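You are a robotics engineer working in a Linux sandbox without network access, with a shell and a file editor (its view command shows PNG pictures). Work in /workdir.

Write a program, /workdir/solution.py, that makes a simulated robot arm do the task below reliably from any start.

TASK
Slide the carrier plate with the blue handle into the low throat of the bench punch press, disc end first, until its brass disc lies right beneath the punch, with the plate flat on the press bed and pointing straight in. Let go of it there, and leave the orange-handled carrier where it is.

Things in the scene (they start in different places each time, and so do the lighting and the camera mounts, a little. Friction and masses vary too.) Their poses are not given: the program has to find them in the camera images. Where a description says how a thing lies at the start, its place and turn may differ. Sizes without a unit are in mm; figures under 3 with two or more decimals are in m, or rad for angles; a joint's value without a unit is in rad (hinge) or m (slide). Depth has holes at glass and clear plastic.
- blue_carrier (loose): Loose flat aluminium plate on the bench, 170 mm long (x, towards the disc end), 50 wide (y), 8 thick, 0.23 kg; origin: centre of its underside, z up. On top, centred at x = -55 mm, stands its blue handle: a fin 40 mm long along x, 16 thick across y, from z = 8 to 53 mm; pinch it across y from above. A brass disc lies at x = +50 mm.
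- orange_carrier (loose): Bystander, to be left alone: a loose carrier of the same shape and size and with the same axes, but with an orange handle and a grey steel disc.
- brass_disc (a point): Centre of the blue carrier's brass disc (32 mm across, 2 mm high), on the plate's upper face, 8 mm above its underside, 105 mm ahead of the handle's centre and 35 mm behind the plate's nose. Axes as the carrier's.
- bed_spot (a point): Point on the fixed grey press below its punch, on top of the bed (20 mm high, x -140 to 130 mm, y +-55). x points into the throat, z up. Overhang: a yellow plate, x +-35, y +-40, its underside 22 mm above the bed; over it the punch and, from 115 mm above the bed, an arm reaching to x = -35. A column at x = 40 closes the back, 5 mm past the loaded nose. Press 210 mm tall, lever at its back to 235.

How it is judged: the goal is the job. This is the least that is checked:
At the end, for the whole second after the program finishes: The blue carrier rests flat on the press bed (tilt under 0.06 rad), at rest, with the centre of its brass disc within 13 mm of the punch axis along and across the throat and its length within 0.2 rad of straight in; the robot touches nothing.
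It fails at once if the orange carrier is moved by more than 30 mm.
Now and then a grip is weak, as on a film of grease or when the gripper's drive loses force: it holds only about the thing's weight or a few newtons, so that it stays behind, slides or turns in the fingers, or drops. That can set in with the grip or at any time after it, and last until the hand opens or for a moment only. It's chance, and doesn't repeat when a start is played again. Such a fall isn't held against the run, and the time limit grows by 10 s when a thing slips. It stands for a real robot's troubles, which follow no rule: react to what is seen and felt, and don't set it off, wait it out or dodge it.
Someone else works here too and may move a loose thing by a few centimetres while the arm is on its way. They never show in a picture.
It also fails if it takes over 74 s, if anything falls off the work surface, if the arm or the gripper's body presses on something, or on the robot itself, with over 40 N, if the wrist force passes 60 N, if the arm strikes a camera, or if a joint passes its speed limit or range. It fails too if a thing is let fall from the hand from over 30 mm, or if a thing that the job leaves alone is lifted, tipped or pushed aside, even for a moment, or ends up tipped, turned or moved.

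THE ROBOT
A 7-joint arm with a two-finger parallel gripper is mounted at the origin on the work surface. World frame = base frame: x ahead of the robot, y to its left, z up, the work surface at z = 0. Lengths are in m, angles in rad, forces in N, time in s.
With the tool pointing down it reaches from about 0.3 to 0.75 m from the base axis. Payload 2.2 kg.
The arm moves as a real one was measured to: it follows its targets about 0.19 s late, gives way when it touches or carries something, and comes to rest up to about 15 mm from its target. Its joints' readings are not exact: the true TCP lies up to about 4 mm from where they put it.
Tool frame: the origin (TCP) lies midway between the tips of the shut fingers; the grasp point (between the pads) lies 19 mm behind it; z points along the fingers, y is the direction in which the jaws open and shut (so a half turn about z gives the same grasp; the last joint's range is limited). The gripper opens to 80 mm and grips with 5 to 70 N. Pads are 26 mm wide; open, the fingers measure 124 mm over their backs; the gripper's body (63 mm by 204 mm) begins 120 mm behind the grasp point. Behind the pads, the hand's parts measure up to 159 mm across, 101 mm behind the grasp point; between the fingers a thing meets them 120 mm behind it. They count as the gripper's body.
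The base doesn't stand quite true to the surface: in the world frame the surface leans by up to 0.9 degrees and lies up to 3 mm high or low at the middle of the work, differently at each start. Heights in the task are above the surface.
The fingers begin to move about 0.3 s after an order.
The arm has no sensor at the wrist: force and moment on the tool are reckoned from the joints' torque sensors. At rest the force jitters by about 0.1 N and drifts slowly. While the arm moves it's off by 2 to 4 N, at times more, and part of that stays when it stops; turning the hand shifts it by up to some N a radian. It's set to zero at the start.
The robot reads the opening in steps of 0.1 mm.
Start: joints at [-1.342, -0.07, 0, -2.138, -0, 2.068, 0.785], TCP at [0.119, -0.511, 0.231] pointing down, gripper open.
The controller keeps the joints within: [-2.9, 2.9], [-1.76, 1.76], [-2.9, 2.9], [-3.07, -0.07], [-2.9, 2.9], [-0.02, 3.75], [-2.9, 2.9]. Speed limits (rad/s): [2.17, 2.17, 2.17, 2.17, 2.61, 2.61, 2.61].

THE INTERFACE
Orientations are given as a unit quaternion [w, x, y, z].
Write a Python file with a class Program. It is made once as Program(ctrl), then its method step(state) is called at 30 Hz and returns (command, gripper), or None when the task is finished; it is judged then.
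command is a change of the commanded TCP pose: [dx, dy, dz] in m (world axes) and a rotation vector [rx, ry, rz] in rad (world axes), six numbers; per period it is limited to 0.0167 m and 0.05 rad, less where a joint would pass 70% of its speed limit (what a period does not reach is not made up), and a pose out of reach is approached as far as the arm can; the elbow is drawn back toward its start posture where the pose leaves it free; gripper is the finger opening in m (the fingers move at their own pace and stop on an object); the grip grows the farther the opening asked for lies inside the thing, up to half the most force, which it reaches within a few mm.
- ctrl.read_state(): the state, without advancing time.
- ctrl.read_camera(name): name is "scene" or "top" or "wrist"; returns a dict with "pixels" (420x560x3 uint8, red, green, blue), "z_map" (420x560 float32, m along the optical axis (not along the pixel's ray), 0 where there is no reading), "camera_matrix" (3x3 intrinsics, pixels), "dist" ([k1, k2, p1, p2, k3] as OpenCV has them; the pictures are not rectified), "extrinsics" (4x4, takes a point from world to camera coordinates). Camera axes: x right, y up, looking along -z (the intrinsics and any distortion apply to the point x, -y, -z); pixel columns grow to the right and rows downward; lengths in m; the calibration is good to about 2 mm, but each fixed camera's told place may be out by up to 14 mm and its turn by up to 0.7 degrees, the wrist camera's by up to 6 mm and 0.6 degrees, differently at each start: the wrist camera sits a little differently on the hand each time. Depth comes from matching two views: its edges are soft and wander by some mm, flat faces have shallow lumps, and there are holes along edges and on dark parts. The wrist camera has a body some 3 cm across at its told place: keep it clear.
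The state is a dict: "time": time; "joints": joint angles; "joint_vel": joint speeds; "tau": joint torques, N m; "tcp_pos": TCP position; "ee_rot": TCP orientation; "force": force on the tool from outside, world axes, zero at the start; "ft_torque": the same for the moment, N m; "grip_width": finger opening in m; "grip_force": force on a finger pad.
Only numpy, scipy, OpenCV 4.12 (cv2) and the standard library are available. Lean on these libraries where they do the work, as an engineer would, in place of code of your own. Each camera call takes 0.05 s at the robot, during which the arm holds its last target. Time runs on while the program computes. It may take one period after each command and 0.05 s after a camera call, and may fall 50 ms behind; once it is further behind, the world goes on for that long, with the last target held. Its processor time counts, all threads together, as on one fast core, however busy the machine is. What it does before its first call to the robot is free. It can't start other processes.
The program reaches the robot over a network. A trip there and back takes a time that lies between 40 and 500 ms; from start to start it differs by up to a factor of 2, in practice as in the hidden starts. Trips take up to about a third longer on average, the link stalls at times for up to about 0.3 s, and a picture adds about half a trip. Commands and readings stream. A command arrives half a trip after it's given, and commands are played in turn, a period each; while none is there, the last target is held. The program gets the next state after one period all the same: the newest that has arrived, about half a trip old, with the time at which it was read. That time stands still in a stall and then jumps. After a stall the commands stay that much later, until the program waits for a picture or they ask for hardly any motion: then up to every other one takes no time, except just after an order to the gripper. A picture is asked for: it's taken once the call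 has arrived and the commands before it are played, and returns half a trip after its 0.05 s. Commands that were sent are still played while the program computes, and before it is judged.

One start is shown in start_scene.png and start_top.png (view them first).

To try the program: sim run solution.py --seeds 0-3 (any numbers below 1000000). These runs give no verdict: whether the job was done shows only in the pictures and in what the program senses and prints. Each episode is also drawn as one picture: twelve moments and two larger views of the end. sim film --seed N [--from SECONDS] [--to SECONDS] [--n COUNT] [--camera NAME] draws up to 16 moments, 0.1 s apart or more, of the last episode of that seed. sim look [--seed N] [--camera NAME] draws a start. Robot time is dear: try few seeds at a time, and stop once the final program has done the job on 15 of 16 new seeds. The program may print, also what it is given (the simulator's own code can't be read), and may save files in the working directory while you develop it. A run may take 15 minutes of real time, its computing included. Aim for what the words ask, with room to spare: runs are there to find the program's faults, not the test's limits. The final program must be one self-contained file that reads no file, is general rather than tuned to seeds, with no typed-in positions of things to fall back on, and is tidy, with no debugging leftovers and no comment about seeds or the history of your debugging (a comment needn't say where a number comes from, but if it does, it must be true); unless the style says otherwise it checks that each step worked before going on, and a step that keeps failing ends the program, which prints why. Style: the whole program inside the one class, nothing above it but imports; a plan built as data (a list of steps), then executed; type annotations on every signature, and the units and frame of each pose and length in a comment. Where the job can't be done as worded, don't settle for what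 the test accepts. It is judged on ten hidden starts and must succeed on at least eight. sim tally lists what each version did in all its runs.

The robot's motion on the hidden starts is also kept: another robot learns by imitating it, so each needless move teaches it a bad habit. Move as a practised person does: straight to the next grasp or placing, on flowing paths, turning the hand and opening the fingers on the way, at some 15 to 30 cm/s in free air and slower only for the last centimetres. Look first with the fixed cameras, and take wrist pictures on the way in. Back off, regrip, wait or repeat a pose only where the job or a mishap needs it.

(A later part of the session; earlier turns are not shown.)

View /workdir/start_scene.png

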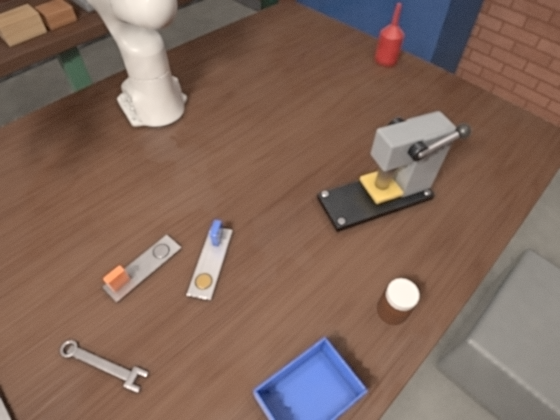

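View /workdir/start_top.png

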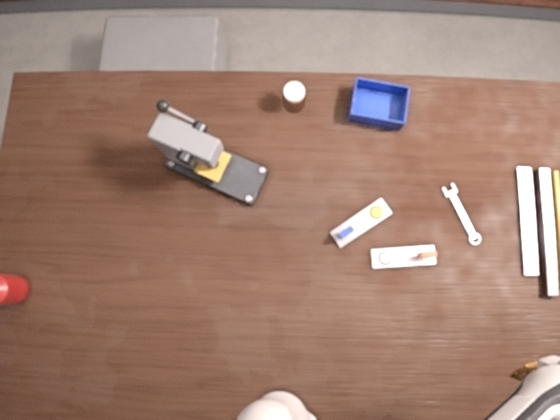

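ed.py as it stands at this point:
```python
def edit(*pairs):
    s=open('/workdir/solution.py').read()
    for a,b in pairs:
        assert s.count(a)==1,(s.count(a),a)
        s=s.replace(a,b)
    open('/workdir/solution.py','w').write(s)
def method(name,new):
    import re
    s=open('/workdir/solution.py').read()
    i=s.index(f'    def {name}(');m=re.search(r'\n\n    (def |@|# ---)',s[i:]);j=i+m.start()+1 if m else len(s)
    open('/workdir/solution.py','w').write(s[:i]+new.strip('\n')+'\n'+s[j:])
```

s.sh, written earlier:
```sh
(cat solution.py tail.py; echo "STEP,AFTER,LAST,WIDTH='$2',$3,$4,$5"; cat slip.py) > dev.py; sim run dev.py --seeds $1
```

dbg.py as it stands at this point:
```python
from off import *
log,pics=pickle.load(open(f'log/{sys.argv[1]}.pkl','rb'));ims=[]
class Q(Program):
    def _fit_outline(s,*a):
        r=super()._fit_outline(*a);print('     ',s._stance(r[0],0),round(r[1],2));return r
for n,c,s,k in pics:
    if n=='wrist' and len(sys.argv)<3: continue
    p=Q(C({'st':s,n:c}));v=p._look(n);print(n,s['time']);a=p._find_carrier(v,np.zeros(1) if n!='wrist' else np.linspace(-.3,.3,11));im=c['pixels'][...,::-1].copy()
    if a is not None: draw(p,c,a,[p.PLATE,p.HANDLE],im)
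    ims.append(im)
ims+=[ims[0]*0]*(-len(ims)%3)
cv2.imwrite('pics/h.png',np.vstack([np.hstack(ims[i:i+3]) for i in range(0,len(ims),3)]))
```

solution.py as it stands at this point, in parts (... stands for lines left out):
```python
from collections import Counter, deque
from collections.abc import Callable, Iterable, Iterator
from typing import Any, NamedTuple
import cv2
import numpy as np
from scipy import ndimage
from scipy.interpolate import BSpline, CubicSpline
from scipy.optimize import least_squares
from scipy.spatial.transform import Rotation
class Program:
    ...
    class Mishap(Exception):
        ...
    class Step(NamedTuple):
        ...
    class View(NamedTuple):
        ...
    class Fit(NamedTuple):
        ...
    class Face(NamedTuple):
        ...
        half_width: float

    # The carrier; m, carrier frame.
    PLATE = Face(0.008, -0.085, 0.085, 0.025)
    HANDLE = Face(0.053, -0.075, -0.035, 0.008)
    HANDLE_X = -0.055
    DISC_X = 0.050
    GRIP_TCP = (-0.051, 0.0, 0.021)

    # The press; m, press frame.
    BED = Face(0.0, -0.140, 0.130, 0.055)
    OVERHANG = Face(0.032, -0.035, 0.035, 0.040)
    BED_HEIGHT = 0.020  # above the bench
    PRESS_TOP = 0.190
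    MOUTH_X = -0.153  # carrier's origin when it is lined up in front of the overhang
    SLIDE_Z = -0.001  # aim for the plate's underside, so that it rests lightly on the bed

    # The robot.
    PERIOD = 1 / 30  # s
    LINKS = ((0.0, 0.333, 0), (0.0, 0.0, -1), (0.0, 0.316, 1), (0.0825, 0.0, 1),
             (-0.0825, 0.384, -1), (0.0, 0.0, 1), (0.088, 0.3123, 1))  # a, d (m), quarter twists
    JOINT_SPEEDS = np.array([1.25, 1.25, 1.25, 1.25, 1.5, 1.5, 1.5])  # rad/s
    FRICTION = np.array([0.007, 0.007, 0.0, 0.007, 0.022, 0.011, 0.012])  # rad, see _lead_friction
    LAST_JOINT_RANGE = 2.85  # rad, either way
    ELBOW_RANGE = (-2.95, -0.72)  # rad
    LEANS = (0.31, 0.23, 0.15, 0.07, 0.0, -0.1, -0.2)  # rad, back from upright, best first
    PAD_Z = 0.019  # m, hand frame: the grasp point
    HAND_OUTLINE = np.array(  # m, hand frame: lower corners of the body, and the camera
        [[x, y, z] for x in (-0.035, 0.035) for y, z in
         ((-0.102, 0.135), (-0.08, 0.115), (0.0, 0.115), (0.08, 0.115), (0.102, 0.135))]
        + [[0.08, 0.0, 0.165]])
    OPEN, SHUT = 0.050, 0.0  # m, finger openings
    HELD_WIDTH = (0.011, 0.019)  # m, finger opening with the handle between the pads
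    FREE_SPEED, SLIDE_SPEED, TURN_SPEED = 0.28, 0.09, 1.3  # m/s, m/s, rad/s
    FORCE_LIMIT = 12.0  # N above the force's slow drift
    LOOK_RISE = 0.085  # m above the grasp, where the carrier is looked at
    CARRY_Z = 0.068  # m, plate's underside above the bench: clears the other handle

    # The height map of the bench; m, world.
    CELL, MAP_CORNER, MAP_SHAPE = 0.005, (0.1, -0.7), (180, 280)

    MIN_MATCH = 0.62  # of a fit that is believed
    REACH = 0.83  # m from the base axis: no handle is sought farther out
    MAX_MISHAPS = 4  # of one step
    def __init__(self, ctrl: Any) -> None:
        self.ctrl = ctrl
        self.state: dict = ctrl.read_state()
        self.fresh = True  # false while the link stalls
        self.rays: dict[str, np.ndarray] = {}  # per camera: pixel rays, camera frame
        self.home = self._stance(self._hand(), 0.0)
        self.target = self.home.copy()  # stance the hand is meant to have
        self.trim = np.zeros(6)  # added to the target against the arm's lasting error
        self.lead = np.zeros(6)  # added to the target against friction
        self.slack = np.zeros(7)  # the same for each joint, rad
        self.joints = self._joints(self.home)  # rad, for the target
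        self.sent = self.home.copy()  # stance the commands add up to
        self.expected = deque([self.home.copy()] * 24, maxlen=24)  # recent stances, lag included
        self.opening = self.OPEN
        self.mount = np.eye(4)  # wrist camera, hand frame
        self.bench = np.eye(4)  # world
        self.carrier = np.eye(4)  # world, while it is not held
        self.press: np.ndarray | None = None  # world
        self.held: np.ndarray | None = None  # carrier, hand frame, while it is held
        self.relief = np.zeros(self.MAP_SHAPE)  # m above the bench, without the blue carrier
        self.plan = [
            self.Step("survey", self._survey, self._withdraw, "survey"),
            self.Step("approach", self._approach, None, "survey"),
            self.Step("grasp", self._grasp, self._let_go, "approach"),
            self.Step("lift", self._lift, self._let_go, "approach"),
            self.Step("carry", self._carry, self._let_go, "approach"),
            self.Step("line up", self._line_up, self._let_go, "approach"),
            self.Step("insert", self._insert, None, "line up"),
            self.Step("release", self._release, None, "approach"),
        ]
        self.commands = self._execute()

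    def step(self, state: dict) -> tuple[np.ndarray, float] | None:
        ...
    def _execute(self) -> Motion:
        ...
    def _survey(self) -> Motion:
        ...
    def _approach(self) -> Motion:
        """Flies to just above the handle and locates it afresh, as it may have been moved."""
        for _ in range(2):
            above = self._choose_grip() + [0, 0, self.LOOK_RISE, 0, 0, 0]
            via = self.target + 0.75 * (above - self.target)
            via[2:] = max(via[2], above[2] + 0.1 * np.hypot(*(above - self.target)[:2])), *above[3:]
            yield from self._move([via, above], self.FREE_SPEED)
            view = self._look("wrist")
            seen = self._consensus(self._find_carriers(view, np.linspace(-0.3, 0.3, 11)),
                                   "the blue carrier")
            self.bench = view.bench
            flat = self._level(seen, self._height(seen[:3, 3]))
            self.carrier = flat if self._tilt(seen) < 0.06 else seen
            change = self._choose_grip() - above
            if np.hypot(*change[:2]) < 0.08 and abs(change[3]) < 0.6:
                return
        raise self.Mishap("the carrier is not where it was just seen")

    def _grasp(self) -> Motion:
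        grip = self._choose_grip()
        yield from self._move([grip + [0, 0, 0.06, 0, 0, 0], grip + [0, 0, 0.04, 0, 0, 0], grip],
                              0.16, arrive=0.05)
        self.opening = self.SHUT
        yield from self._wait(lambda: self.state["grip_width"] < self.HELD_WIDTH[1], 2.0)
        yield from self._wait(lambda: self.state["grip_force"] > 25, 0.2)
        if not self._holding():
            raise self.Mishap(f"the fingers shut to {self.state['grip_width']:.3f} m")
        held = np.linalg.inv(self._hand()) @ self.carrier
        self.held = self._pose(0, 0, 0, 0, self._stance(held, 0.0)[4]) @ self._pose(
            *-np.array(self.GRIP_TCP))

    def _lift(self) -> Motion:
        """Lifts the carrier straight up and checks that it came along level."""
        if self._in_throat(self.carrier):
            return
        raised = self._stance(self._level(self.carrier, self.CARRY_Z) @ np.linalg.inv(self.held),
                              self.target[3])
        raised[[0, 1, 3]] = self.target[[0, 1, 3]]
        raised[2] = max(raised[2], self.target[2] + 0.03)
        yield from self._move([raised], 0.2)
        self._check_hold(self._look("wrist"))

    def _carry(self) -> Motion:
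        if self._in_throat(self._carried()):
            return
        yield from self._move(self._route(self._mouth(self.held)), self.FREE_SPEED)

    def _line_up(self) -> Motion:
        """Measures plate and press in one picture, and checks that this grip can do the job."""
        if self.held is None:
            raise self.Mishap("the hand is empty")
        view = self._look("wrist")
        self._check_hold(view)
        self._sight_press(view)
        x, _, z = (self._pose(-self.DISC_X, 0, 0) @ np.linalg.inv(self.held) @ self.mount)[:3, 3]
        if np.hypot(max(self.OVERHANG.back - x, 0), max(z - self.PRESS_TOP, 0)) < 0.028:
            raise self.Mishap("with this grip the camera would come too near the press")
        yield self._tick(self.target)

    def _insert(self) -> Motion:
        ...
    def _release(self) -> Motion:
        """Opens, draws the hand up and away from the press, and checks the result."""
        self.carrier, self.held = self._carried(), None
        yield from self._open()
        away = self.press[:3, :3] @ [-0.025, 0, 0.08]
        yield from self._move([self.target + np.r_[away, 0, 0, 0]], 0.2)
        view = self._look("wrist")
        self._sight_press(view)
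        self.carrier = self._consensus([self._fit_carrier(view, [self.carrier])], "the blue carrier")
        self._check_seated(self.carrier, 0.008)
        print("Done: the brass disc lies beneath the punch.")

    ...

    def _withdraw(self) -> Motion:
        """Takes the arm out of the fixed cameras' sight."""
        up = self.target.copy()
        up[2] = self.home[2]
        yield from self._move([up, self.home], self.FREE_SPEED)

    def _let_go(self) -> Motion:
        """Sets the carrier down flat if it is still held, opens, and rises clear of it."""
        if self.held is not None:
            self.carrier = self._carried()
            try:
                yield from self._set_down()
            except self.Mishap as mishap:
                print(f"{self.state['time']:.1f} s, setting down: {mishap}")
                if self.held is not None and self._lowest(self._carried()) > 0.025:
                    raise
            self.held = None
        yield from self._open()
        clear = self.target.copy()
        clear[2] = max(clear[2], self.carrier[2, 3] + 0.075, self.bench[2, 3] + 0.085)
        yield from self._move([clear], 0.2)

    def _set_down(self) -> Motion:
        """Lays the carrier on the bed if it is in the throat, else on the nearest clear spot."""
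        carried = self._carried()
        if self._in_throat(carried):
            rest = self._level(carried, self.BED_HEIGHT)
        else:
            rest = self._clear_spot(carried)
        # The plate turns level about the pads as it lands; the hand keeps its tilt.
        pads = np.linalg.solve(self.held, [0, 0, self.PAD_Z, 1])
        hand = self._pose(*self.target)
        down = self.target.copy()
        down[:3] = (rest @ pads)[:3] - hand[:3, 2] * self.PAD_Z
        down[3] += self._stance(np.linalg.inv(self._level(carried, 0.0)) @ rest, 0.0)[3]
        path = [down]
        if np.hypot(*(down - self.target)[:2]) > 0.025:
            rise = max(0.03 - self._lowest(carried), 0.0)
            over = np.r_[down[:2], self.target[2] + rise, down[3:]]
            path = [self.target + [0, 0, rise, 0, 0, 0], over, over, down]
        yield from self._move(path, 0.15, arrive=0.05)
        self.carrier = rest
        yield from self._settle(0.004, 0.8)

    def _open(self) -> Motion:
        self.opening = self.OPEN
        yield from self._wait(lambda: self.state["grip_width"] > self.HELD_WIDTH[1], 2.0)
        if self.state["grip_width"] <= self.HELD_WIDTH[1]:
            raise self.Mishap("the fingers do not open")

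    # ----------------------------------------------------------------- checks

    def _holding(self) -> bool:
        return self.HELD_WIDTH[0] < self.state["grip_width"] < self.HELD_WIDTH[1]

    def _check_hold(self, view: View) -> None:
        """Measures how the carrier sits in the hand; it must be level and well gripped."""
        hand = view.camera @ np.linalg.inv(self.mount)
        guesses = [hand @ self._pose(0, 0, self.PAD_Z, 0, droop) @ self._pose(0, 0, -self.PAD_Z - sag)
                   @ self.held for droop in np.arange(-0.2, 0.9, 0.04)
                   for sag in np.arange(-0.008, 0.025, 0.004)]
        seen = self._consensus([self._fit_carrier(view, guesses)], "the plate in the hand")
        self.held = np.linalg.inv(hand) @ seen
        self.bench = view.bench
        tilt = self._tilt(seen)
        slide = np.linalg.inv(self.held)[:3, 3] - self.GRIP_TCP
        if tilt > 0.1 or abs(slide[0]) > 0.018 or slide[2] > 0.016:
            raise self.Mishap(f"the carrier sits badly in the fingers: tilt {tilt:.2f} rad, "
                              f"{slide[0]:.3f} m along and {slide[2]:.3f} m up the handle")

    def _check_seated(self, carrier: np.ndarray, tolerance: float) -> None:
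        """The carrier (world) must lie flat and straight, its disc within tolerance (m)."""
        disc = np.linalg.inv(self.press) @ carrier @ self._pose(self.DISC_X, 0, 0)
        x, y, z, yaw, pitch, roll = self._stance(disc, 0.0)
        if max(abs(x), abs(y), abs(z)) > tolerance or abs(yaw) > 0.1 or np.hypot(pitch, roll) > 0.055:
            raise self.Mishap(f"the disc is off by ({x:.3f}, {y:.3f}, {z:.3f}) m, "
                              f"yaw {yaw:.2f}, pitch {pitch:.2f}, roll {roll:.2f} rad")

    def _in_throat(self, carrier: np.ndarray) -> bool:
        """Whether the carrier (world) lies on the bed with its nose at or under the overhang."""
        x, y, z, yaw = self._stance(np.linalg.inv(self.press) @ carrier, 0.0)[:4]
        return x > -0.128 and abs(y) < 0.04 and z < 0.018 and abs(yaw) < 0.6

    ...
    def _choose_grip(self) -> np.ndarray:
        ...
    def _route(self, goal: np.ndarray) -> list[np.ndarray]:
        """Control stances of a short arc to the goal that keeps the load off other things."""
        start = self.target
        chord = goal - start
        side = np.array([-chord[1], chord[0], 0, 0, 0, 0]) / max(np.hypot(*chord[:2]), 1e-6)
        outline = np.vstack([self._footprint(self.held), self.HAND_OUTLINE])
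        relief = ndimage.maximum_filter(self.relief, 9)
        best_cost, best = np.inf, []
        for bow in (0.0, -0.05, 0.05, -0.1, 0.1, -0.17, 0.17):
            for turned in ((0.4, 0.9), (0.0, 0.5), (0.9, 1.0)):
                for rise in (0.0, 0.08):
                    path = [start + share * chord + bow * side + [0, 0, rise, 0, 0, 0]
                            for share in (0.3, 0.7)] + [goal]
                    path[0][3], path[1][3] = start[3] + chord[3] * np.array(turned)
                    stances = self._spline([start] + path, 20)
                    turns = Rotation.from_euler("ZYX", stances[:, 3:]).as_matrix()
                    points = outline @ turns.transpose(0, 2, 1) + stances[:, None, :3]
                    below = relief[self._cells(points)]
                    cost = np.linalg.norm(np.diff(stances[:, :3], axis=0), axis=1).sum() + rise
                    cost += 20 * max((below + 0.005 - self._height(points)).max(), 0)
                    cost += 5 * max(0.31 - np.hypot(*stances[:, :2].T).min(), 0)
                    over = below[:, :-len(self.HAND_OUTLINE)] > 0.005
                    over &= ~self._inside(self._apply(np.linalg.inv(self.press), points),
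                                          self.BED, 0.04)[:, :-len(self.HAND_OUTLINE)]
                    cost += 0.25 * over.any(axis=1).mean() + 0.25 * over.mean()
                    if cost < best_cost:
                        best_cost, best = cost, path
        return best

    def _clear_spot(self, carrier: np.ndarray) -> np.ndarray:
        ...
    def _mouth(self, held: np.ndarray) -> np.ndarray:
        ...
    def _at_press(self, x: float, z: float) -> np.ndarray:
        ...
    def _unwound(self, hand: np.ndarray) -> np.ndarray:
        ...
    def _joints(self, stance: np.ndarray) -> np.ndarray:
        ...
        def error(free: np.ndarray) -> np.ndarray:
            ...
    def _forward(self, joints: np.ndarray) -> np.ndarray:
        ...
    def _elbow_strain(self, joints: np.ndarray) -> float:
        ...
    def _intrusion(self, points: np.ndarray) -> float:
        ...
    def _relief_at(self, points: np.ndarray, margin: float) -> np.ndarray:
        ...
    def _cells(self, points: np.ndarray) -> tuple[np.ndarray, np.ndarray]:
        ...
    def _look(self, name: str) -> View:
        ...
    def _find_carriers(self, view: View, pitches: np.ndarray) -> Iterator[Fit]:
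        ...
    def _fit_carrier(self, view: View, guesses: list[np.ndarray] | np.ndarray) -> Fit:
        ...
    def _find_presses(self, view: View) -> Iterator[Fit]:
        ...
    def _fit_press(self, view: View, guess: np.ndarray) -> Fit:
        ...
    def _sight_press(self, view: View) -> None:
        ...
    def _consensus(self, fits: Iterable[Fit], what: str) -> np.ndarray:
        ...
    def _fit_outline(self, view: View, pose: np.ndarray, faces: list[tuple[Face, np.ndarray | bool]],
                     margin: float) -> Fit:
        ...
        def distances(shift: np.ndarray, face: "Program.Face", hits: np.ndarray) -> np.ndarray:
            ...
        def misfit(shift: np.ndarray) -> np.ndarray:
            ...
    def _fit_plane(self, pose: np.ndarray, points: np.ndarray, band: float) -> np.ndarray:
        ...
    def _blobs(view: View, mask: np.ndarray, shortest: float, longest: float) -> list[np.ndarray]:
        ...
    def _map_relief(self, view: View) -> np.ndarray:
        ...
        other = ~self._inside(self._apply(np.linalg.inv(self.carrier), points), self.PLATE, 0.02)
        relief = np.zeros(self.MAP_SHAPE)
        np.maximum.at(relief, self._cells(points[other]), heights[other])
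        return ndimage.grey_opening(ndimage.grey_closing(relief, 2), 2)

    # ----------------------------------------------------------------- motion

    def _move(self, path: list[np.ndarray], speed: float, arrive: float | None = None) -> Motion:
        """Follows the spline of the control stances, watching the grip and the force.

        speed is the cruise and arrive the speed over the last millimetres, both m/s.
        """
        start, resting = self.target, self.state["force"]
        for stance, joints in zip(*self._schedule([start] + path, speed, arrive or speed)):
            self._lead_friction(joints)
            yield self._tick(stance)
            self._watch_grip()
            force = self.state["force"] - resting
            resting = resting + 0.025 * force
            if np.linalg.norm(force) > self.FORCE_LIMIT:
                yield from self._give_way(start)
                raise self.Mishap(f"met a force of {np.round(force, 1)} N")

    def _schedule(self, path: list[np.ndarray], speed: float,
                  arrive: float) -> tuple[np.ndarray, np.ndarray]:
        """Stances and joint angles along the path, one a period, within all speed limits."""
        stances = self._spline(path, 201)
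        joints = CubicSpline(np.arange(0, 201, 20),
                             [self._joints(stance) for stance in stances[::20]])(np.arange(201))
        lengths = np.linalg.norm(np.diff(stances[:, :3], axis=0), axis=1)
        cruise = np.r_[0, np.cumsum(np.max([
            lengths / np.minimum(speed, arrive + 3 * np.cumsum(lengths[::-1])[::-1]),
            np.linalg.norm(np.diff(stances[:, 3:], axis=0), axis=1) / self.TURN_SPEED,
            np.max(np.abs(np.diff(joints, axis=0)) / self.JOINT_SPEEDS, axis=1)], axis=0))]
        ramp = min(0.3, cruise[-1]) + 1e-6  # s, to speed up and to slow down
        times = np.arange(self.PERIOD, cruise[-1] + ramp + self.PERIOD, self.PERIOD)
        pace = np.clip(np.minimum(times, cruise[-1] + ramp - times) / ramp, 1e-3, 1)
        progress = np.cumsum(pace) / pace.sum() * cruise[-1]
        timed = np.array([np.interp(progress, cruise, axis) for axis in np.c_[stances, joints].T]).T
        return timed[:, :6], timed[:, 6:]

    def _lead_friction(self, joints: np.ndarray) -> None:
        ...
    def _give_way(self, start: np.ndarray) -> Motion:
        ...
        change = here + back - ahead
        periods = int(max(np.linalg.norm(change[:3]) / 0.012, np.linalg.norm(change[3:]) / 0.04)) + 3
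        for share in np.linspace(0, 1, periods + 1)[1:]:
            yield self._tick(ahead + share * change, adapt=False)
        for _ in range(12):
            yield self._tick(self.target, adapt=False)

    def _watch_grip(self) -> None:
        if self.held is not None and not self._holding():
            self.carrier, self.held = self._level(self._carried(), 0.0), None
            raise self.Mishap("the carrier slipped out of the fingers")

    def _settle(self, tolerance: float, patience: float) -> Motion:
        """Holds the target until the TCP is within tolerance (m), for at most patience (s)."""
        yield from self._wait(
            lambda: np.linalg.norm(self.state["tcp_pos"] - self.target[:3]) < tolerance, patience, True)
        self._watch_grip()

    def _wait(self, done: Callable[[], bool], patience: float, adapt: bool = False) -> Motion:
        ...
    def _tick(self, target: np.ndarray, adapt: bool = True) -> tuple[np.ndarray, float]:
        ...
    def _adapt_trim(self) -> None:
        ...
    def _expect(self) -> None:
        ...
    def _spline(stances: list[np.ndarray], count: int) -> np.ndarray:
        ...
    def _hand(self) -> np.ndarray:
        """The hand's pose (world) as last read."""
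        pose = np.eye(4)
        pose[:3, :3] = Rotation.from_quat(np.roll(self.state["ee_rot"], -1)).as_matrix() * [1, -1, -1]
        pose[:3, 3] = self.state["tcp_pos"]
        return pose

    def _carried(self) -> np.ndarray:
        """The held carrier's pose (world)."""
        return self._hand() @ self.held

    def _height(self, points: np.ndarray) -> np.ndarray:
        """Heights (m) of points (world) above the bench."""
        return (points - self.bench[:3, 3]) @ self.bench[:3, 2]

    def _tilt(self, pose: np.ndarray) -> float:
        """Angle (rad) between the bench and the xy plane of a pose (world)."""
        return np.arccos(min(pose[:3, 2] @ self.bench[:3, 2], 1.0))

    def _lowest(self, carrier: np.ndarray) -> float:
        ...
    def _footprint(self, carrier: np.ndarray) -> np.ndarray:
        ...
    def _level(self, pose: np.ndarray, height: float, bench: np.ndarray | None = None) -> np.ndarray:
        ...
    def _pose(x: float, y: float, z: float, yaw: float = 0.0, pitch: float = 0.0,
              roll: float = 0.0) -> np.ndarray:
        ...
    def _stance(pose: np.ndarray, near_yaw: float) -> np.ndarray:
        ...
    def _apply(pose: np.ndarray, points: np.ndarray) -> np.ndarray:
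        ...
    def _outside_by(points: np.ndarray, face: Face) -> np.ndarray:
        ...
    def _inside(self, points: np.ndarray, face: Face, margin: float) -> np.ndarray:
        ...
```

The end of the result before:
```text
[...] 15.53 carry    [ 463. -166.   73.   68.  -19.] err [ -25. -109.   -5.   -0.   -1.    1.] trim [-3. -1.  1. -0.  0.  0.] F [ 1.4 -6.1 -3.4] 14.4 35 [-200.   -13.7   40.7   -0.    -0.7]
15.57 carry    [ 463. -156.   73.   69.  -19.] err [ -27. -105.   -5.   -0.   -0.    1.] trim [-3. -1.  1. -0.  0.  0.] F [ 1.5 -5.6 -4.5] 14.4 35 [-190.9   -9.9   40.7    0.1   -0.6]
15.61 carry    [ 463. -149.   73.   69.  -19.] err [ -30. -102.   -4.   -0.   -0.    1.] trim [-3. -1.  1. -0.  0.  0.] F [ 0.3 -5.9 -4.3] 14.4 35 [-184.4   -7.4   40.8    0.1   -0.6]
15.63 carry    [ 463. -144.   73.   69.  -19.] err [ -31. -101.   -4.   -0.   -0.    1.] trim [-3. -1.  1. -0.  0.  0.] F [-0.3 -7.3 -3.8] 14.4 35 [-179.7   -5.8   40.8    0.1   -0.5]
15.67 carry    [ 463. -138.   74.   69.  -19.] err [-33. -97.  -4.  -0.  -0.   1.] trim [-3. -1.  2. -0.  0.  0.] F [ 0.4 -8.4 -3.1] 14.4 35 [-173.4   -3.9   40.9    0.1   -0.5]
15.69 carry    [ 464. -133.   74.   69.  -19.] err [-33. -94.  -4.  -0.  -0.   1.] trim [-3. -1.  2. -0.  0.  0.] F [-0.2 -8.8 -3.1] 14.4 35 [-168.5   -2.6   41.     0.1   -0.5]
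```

```bash
cd /workdir; python3 - <<'E'
from ed import *
method('_grasp','''
    def _grasp(self) -> Motion:
        """Comes down over the handle and pinches it."""
        grip = self._choose_grip()
        path = [grip + [0, 0, 0.06, 0, 0, 0], grip + [0, 0, 0.04, 0, 0, 0], grip]
        yield from self._move(path, 0.16, arrive=0.04, opening=self.SHUT)
        yield from self._wait(self._gripping_firmly, 1.5)
        if not self.HELD_WIDTH[0] < self.state["grip_width"] < self.HELD_WIDTH[1]:
            raise self.Mishap(f"the fingers shut to {self.state['grip_width']:.3f} m")
        pitch = self._stance(np.linalg.inv(self._hand()) @ self.carrier, 0.0)[4]
        self.held = np.linalg.inv(self._pose(*self.GRIP_TCP, 0, -pitch))
''')
method('_lift','''
    def _lift(self) -> Motion:
        """Lifts the carrier straight up and checks that it came along level."""
        if self._in_throat(self._carried()):
            return
        level = self._level(self._carried(), self.CARRY_Z) @ np.linalg.inv(self.held)
        raised = self.target.copy()
        raised[[2, 4, 5]] = self._stance(level, 0.0)[[2, 4, 5]]
        if raised[2] > self.target[2] + 0.01:
            yield from self._move([raised], 0.22)
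        self._check_hold(self._look("wrist"))
''')
method('_carry','''
    def _carry(self) -> Motion:
        """Takes the carrier to the front of the overhang, stopping if the grip falters."""
        if self._in_throat(self._carried()):
            return
        for command in self._move(self._route(self._mouth(self.held)), self.FREE_SPEED):
            yield command
            if not self._gripping_firmly():
                raise self.Mishap("the grip faltered")
''')
method('_let_go','''
    def _let_go(self) -> Motion:
        """Sets the carrier down if it is still held, opens, and rises clear of it."""
        if self.held is not None:
            try:
                yield from self._set_down()
            except self.Mishap:
                if self.held is not None and self._lowest(self._carried()) > 0.025:
                    raise
        yield from self._open()
        clear = self.target.copy()
        clear[2] = self.carrier[2, 3] + self.GRIP_TCP[2] + self.LOOK_RISE
        if clear[2] > self.target[2] + 0.02:
            yield from self._move([clear], 0.2)
''')
method('_set_down','''
    def _set_down(self) -> Motion:
        """Lays the carrier on the bed if it is in the throat, else on the nearest clear spot.

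        The hand leans back to level a drooping plate, up to a point; the rest of the
        droop goes as the plate lands and turns about the pads.
        """
        carried = self._carried()
        in_throat = self._in_throat(carried)
        self.carrier = self._level(carried, self.BED_HEIGHT) if in_throat else self._clear_spot(carried)
        down = self._stance(self.carrier @ np.linalg.inv(self.held), self.target[3])
        down[3:] = self.target[3], max(down[4], -0.5), 0.0
        pads = self._apply(self.carrier @ np.linalg.inv(self.held), np.array([0, 0, self.PAD_Z]))
        down[:3] = pads - self._pose(*down)[:3, 2] * self.PAD_Z
        path = [down]
        if not in_throat and np.hypot(*(self.carrier - carried)[:2, 3]) > 0.035:
            up = self.target + [0, 0, np.clip(0.03 - self._lowest(carried), 0, 0.03), 0, 0, 0]
            over = np.r_[down[:2], up[2], down[3:]]
            path = [up, over, over, down]
        yield from self._move(path, 0.15, arrive=0.05)
        yield from self._settle(0.012, 0.6)
''')
method('_open','''
    def _open(self) -> Motion:
        def free() -> bool:
            return self.state["grip_width"] > self.HELD_WIDTH[1] and self.state["grip_force"] < 1

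        self.opening, self.held = self.OPEN, None
        yield from self._wait(free, 2.0)
        if not free():
            raise self.Mishap("the fingers do not open")
''')
method('_holding','''
    def _gripping_firmly(self) -> bool:
        return self.state["grip_force"] > self.FIRM_GRIP and self.state["grip_width"] < 0.016
''')
method('_watch_grip','''
    def _watch_grip(self) -> None:
        if self.held is not None and self.state["grip_width"] < self.HELD_WIDTH[0]:
            self.carrier, self.held = self._level(self._carried(), 0.0), None
            raise self.Mishap("the carrier slipped out of the fingers")
''')
method('_carried','''
    def _carried(self) -> np.ndarray:
        """The held carrier's pose (world)."""
        if self.held is None:
            raise self.Mishap("the hand is empty")
        return self._hand() @ self.held
''')
method('_check_hold','''
    def _check_hold(self, view: View) -> None:
        """Measures how the carrier sits in the hand; it must be nearly level and well gripped."""
        hand = view.camera @ np.linalg.inv(self.mount)
        pads = hand @ self._pose(0, 0, self.PAD_Z)
        guesses = [pads @ self._pose(0, 0, 0, 0, droop) @ self._pose(0, 0, -self.PAD_Z - sag) @ self.held
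                   for droop in np.arange(-0.2, 0.9, 0.04) for sag in np.arange(-0.008, 0.025, 0.004)]
        seen = self._consensus([self._fit_carrier(view, guesses)], "the plate in the hand")
        self.held, self.bench = np.linalg.inv(hand) @ seen, view.bench
        self._watch_grip()
        tilt = self._tilt(seen)
        along, _, up = np.linalg.inv(self.held)[:3, 3] - self.GRIP_TCP
        # A slight droop, with the nose in the air, is made up for by leaning the hand further.
        mendable = (0.1 < tilt < 0.2 and self._lowest(seen) > 0.025
                    and self._elbow_strain(self._joints(self._mouth(self.held))) == 0)
        if (tilt > 0.1 and not mendable) or abs(along) > 0.018 or up > 0.016:
            raise self.Mishap(f"the carrier sits badly in the fingers: tilt {tilt:.2f} rad, "
                              f"{along:.3f} m along and {up:.3f} m up the handle")
        if not self._gripping_firmly():
            raise self.Mishap("the grip is weak")
''')
edit(('''        if self.held is None:
            raise self.Mishap("the hand is empty")
        view = self._look("wrist")
''','''        view = self._look("wrist")
'''),
('''        hand = view.camera @ np.linalg.inv(self.mount)
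        pads''','''        if self.held is None:
            raise self.Mishap("the hand is empty")
        hand = view.camera @ np.linalg.inv(self.mount)
        pads'''),
('self.carrier, self.held = self._carried(), None\n','self.carrier = self._carried()\n'),
('self._carry, self._let_go, "approach"','self._carry, None, "lift"'),
('(-0.051, 0.0, 0.021)','(-0.052, 0.0, 0.023)'),
('CARRY_Z = 0.068','CARRY_Z = 0.080'),
('''    FREE_SPEED,''','''    FIRM_GRIP = 28.0  # N on a pad
    FREE_SPEED,'''),
('x > -0.128 and abs(y) < 0.04 and z < 0.018','x > -0.145 and abs(y) < 0.04 and z < 0.013'),
('with its nose at or under','with its nose near or under'),
('''((-0.102, 0.135), (-0.08, 0.115), (0.0, 0.115), (0.08, 0.115), (0.102, 0.135))]
        + [[0.08, 0.0, 0.165]])''','''((-0.102, 0.135), (-0.08, 0.115), (0.0, 0.115), (0.08, 0.115), (0.102, 0.135))]
        + [[-0.018, y, 0.065] for y in (-0.045, 0.0, 0.045)] + [[0.08, 0.0, 0.165]])'''),
('lower corners of the body, and the camera','lower edges of the body, fingers, camera'),
('cost += 20 * max((below + 0.005 - self._height(points)).max(), 0)','cost += 3 * np.maximum(below + 0.02 - self._height(points), 0).max(axis=1).sum()'),
('for rise in (0.0, 0.08):','for rise in (0.0, 0.04, 0.09):'),
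('''speed: float, arrive: float | None = None) -> Motion:''','''speed: float, arrive: float | None = None,
              opening: float | None = None) -> Motion:'''),
('''over the last millimetres, both m/s.
''','''over the last millimetres, both m/s.
        An opening (m) is ordered just before the end, as the fingers are slow to start.
'''),
('''        for stance, joints in zip(*self._schedule([start] + path, speed, arrive or speed)):
            self._lead_friction(joints)
''','''        stances, joints = self._schedule([start] + path, speed, arrive or speed)
        for count, stance in enumerate(stances):
            if opening is not None and count >= len(stances) - 5:
                self.opening = opening
            self._lead_friction(joints[count])
'''),
('''        ramp = min(0.3, cruise[-1]) + 1e-6  # s, to speed up and to slow down
        times = np.arange(self.PERIOD, cruise[-1] + ramp + self.PERIOD, self.PERIOD)
        pace = np.clip(np.minimum(times, cruise[-1] + ramp - times) / ramp, 1e-3, 1)
''','''        rise, fall = 0.16, 0.26  # s, to speed up and to slow down
        duration = cruise[-1] + (rise + fall) / 2
        times = np.arange(self.PERIOD / 2, duration, self.PERIOD)
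        pace = np.minimum(np.minimum(times / rise, (duration - times) / fall), 1)
'''),
('SLIDE_SPEED, TURN_SPEED = 0.28, 0.09, 1.3','SLIDE_SPEED, TURN_SPEED = 0.28, 0.10, 1.3'),
)
E
sh s.sh 7 carry 25 9999 0.01592 | grep -v drawn; sh s.sh 17 carry 30 9999 0.0175|grep -v drawn; sh s.sh 9 insert 22 9999 0.01597|grep -v drawn
```

```text
seed 7: ran (22.93 s, 0.72 s of it while the program computed)
  peaks (forces smoothed over 0.04 s; joint_speed as a share of its limit): {'wrist_N': 3.39, 'joint_speed': 0.55}
  printed:
      hold lift [ -42.   -1.   27.  -13. -340.    2.]
      INJECT 7.725
    8.3 s, carry: the grip faltered
      hold lift [ -44.   -2.   38.  -10. -832.    9.]
    8.6 s, lift: the carrier sits badly in the fingers: tilt 0.52 rad, 0.008 m along and 0.015 m up the handle
      weak force 0.0 0.015960000000000002
      hold lift [ -52.   -1.   27.   -7. -317.    2.]
      hold line up [ -53.   -1.   27.   -6. -318.    2.]
      seated [ -3.   -5.   -0.9   3.   13.4 -12.2]
      seated [-2.  -5.   0.2 -2.5 -4.3 -2.5]
    Done: the brass disc lies beneath the punch.
      log bc7cd survey@0.0 approach@1.3 grasp@4.1 lift@5.9 carry@6.8 lift@8.3 approach@11.0 grasp@12.0 lift@13.8 carry@15.0 line up@16.4 insert@16.9 release@19.8
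1 run
seed 17: ran (23.93 s, 0.67 s of it while the program computed)
  peaks (forces smoothed over 0.04 s; joint_speed as a share of its limit): {'wrist_N': 4.5, 'joint_speed': 0.6}
  printed:
      hold lift [ -44.   -1.   25.   10. -335.   -1.]
      INJECT 8.3083
    9.0 s, carry: the grip faltered
      hold lift [ -44.   -1.   25.   10. -335.   -1.]
    9.4 s, lift: the plate in the hand is not to be seen
      hold lift [ -50.   -1.   23.    7. -322.    1.]
      hold line up [ -50.   -1.   23.    9. -322.   -1.]
      seated [  2.7  -1.1   5.8 -11.5 -18.7   1. ]
      seated [  4.5  -3.1   0.7 -12.  -14.9  -6.3]
    Done: the brass disc lies beneath the punch.
      log f0cdb survey@0.0 approach@1.4 grasp@4.1 lift@6.0 carry@7.2 lift@9.0 approach@11.8 grasp@12.5 lift@14.7 carry@15.8 line up@17.8 insert@18.3 release@20.6
1 run
seed 9: ran (19.14 s, 0.78 s of it while the program computed)
  peaks (forces smoothed over 0.04 s; joint_speed as a share of its limit): {'wrist_N': 4.67, 'joint_speed': 0.5}; upsets: ['blue_carrier was moved 22 mm at 3.3 s']
  printed:
      hold lift [ -52.    3.   25.  -19. -242.    4.]
      hold line up [ -52.    3.   25.  -19. -243.    6.]
      INJECT 9.0583
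      weak force 0.6344275921583176 0.015960000000000002
      seated [  1.2  -2.2   4.6  -8.7 -10.2  -1.5]
      seated [-13.   -3.9   0.1 -30.2  -2.8  -2.4]
    12.5 s, release: the disc is off by (-0.013, -0.004, 0.000) m, yaw -0.03, pitch -0.00, roll -0.00 rad
      hold line up [ -51.    3.   12.    2. -294.   11.]
      seated [-2.6  0.7  0.4 -6.3 -4.2 -2.3]
      seated [ 1.   1.7  0.2 -3.  -3.3  1.9]
    Done: the brass disc lies beneath the punch.
      log ab2d0 survey@0.0 approach@1.1 grasp@3.7 lift@5.5 carry@6.4 line up@8.0 insert@8.3 release@10.9 approach@12.5 grasp@13.2 lift@15.0 carry@15.0 line up@15.0 insert@15.4 release@16.1
1 run
```

```bash
cd /workdir; python3 - <<'E'
from ed import *
edit(('SLIDE_Z = -0.001','SLIDE_Z = -0.002'),
('''            raise self.Mishap("the fingers do not open")
''','''            raise self.Mishap("the fingers do not open")
        self.trim[2] = 0.0  # it was learnt with the load
'''))
E
sh s.sh 6 carry 33 5 0.021|grep -v drawn; sim film --seed 6 --from 7 --to 16 --n 12
rm pics/look_*; for s in $(seq 32 61); do sim look --seed $s --camera top; done > looks.txt; python3 - <<'E'
import cv2,numpy as np
im=[]
for i,l in enumerate(open('looks.txt')):
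    a=cv2.imread(l.split()[-1]); a=cv2.resize(a,(560,420))[60:320,150:470].copy(); cv2.putText(a,str(i+32),(5,250),0,1,(255,255,255),2); im.append(a)
cv2.imwrite('pics/h.png',np.vstack([np.hstack(im[i*5:i*5+5]) for i in range(6)]))
E
```

View /workdir/pics/h.png

```text
seed 6: ran (12.71 s, 0.51 s of it while the program computed)
  peaks (forces smoothed over 0.04 s; joint_speed as a share of its limit): {'wrist_N': 4.0, 'joint_speed': 0.36}
  printed:
      hold lift [ -55.    1.   25.   -4. -332.   -1.]
      hold line up [ -55.    2.   26.   -7. -330.    0.]
      seated [ -1.1  -0.3   3.1  -4.5 -16.1   1.9]
      seated [-1.3 -1.   0.   9.5 -1.7  3.9]
    Done: the brass disc lies beneath the punch.
      log 12ca2 survey@0.0 approach@0.9 grasp@3.4 lift@5.1 carry@6.0 line up@7.1 insert@7.5 release@9.6
1 run
picture: /workdir/pics/part_2_6.png
```

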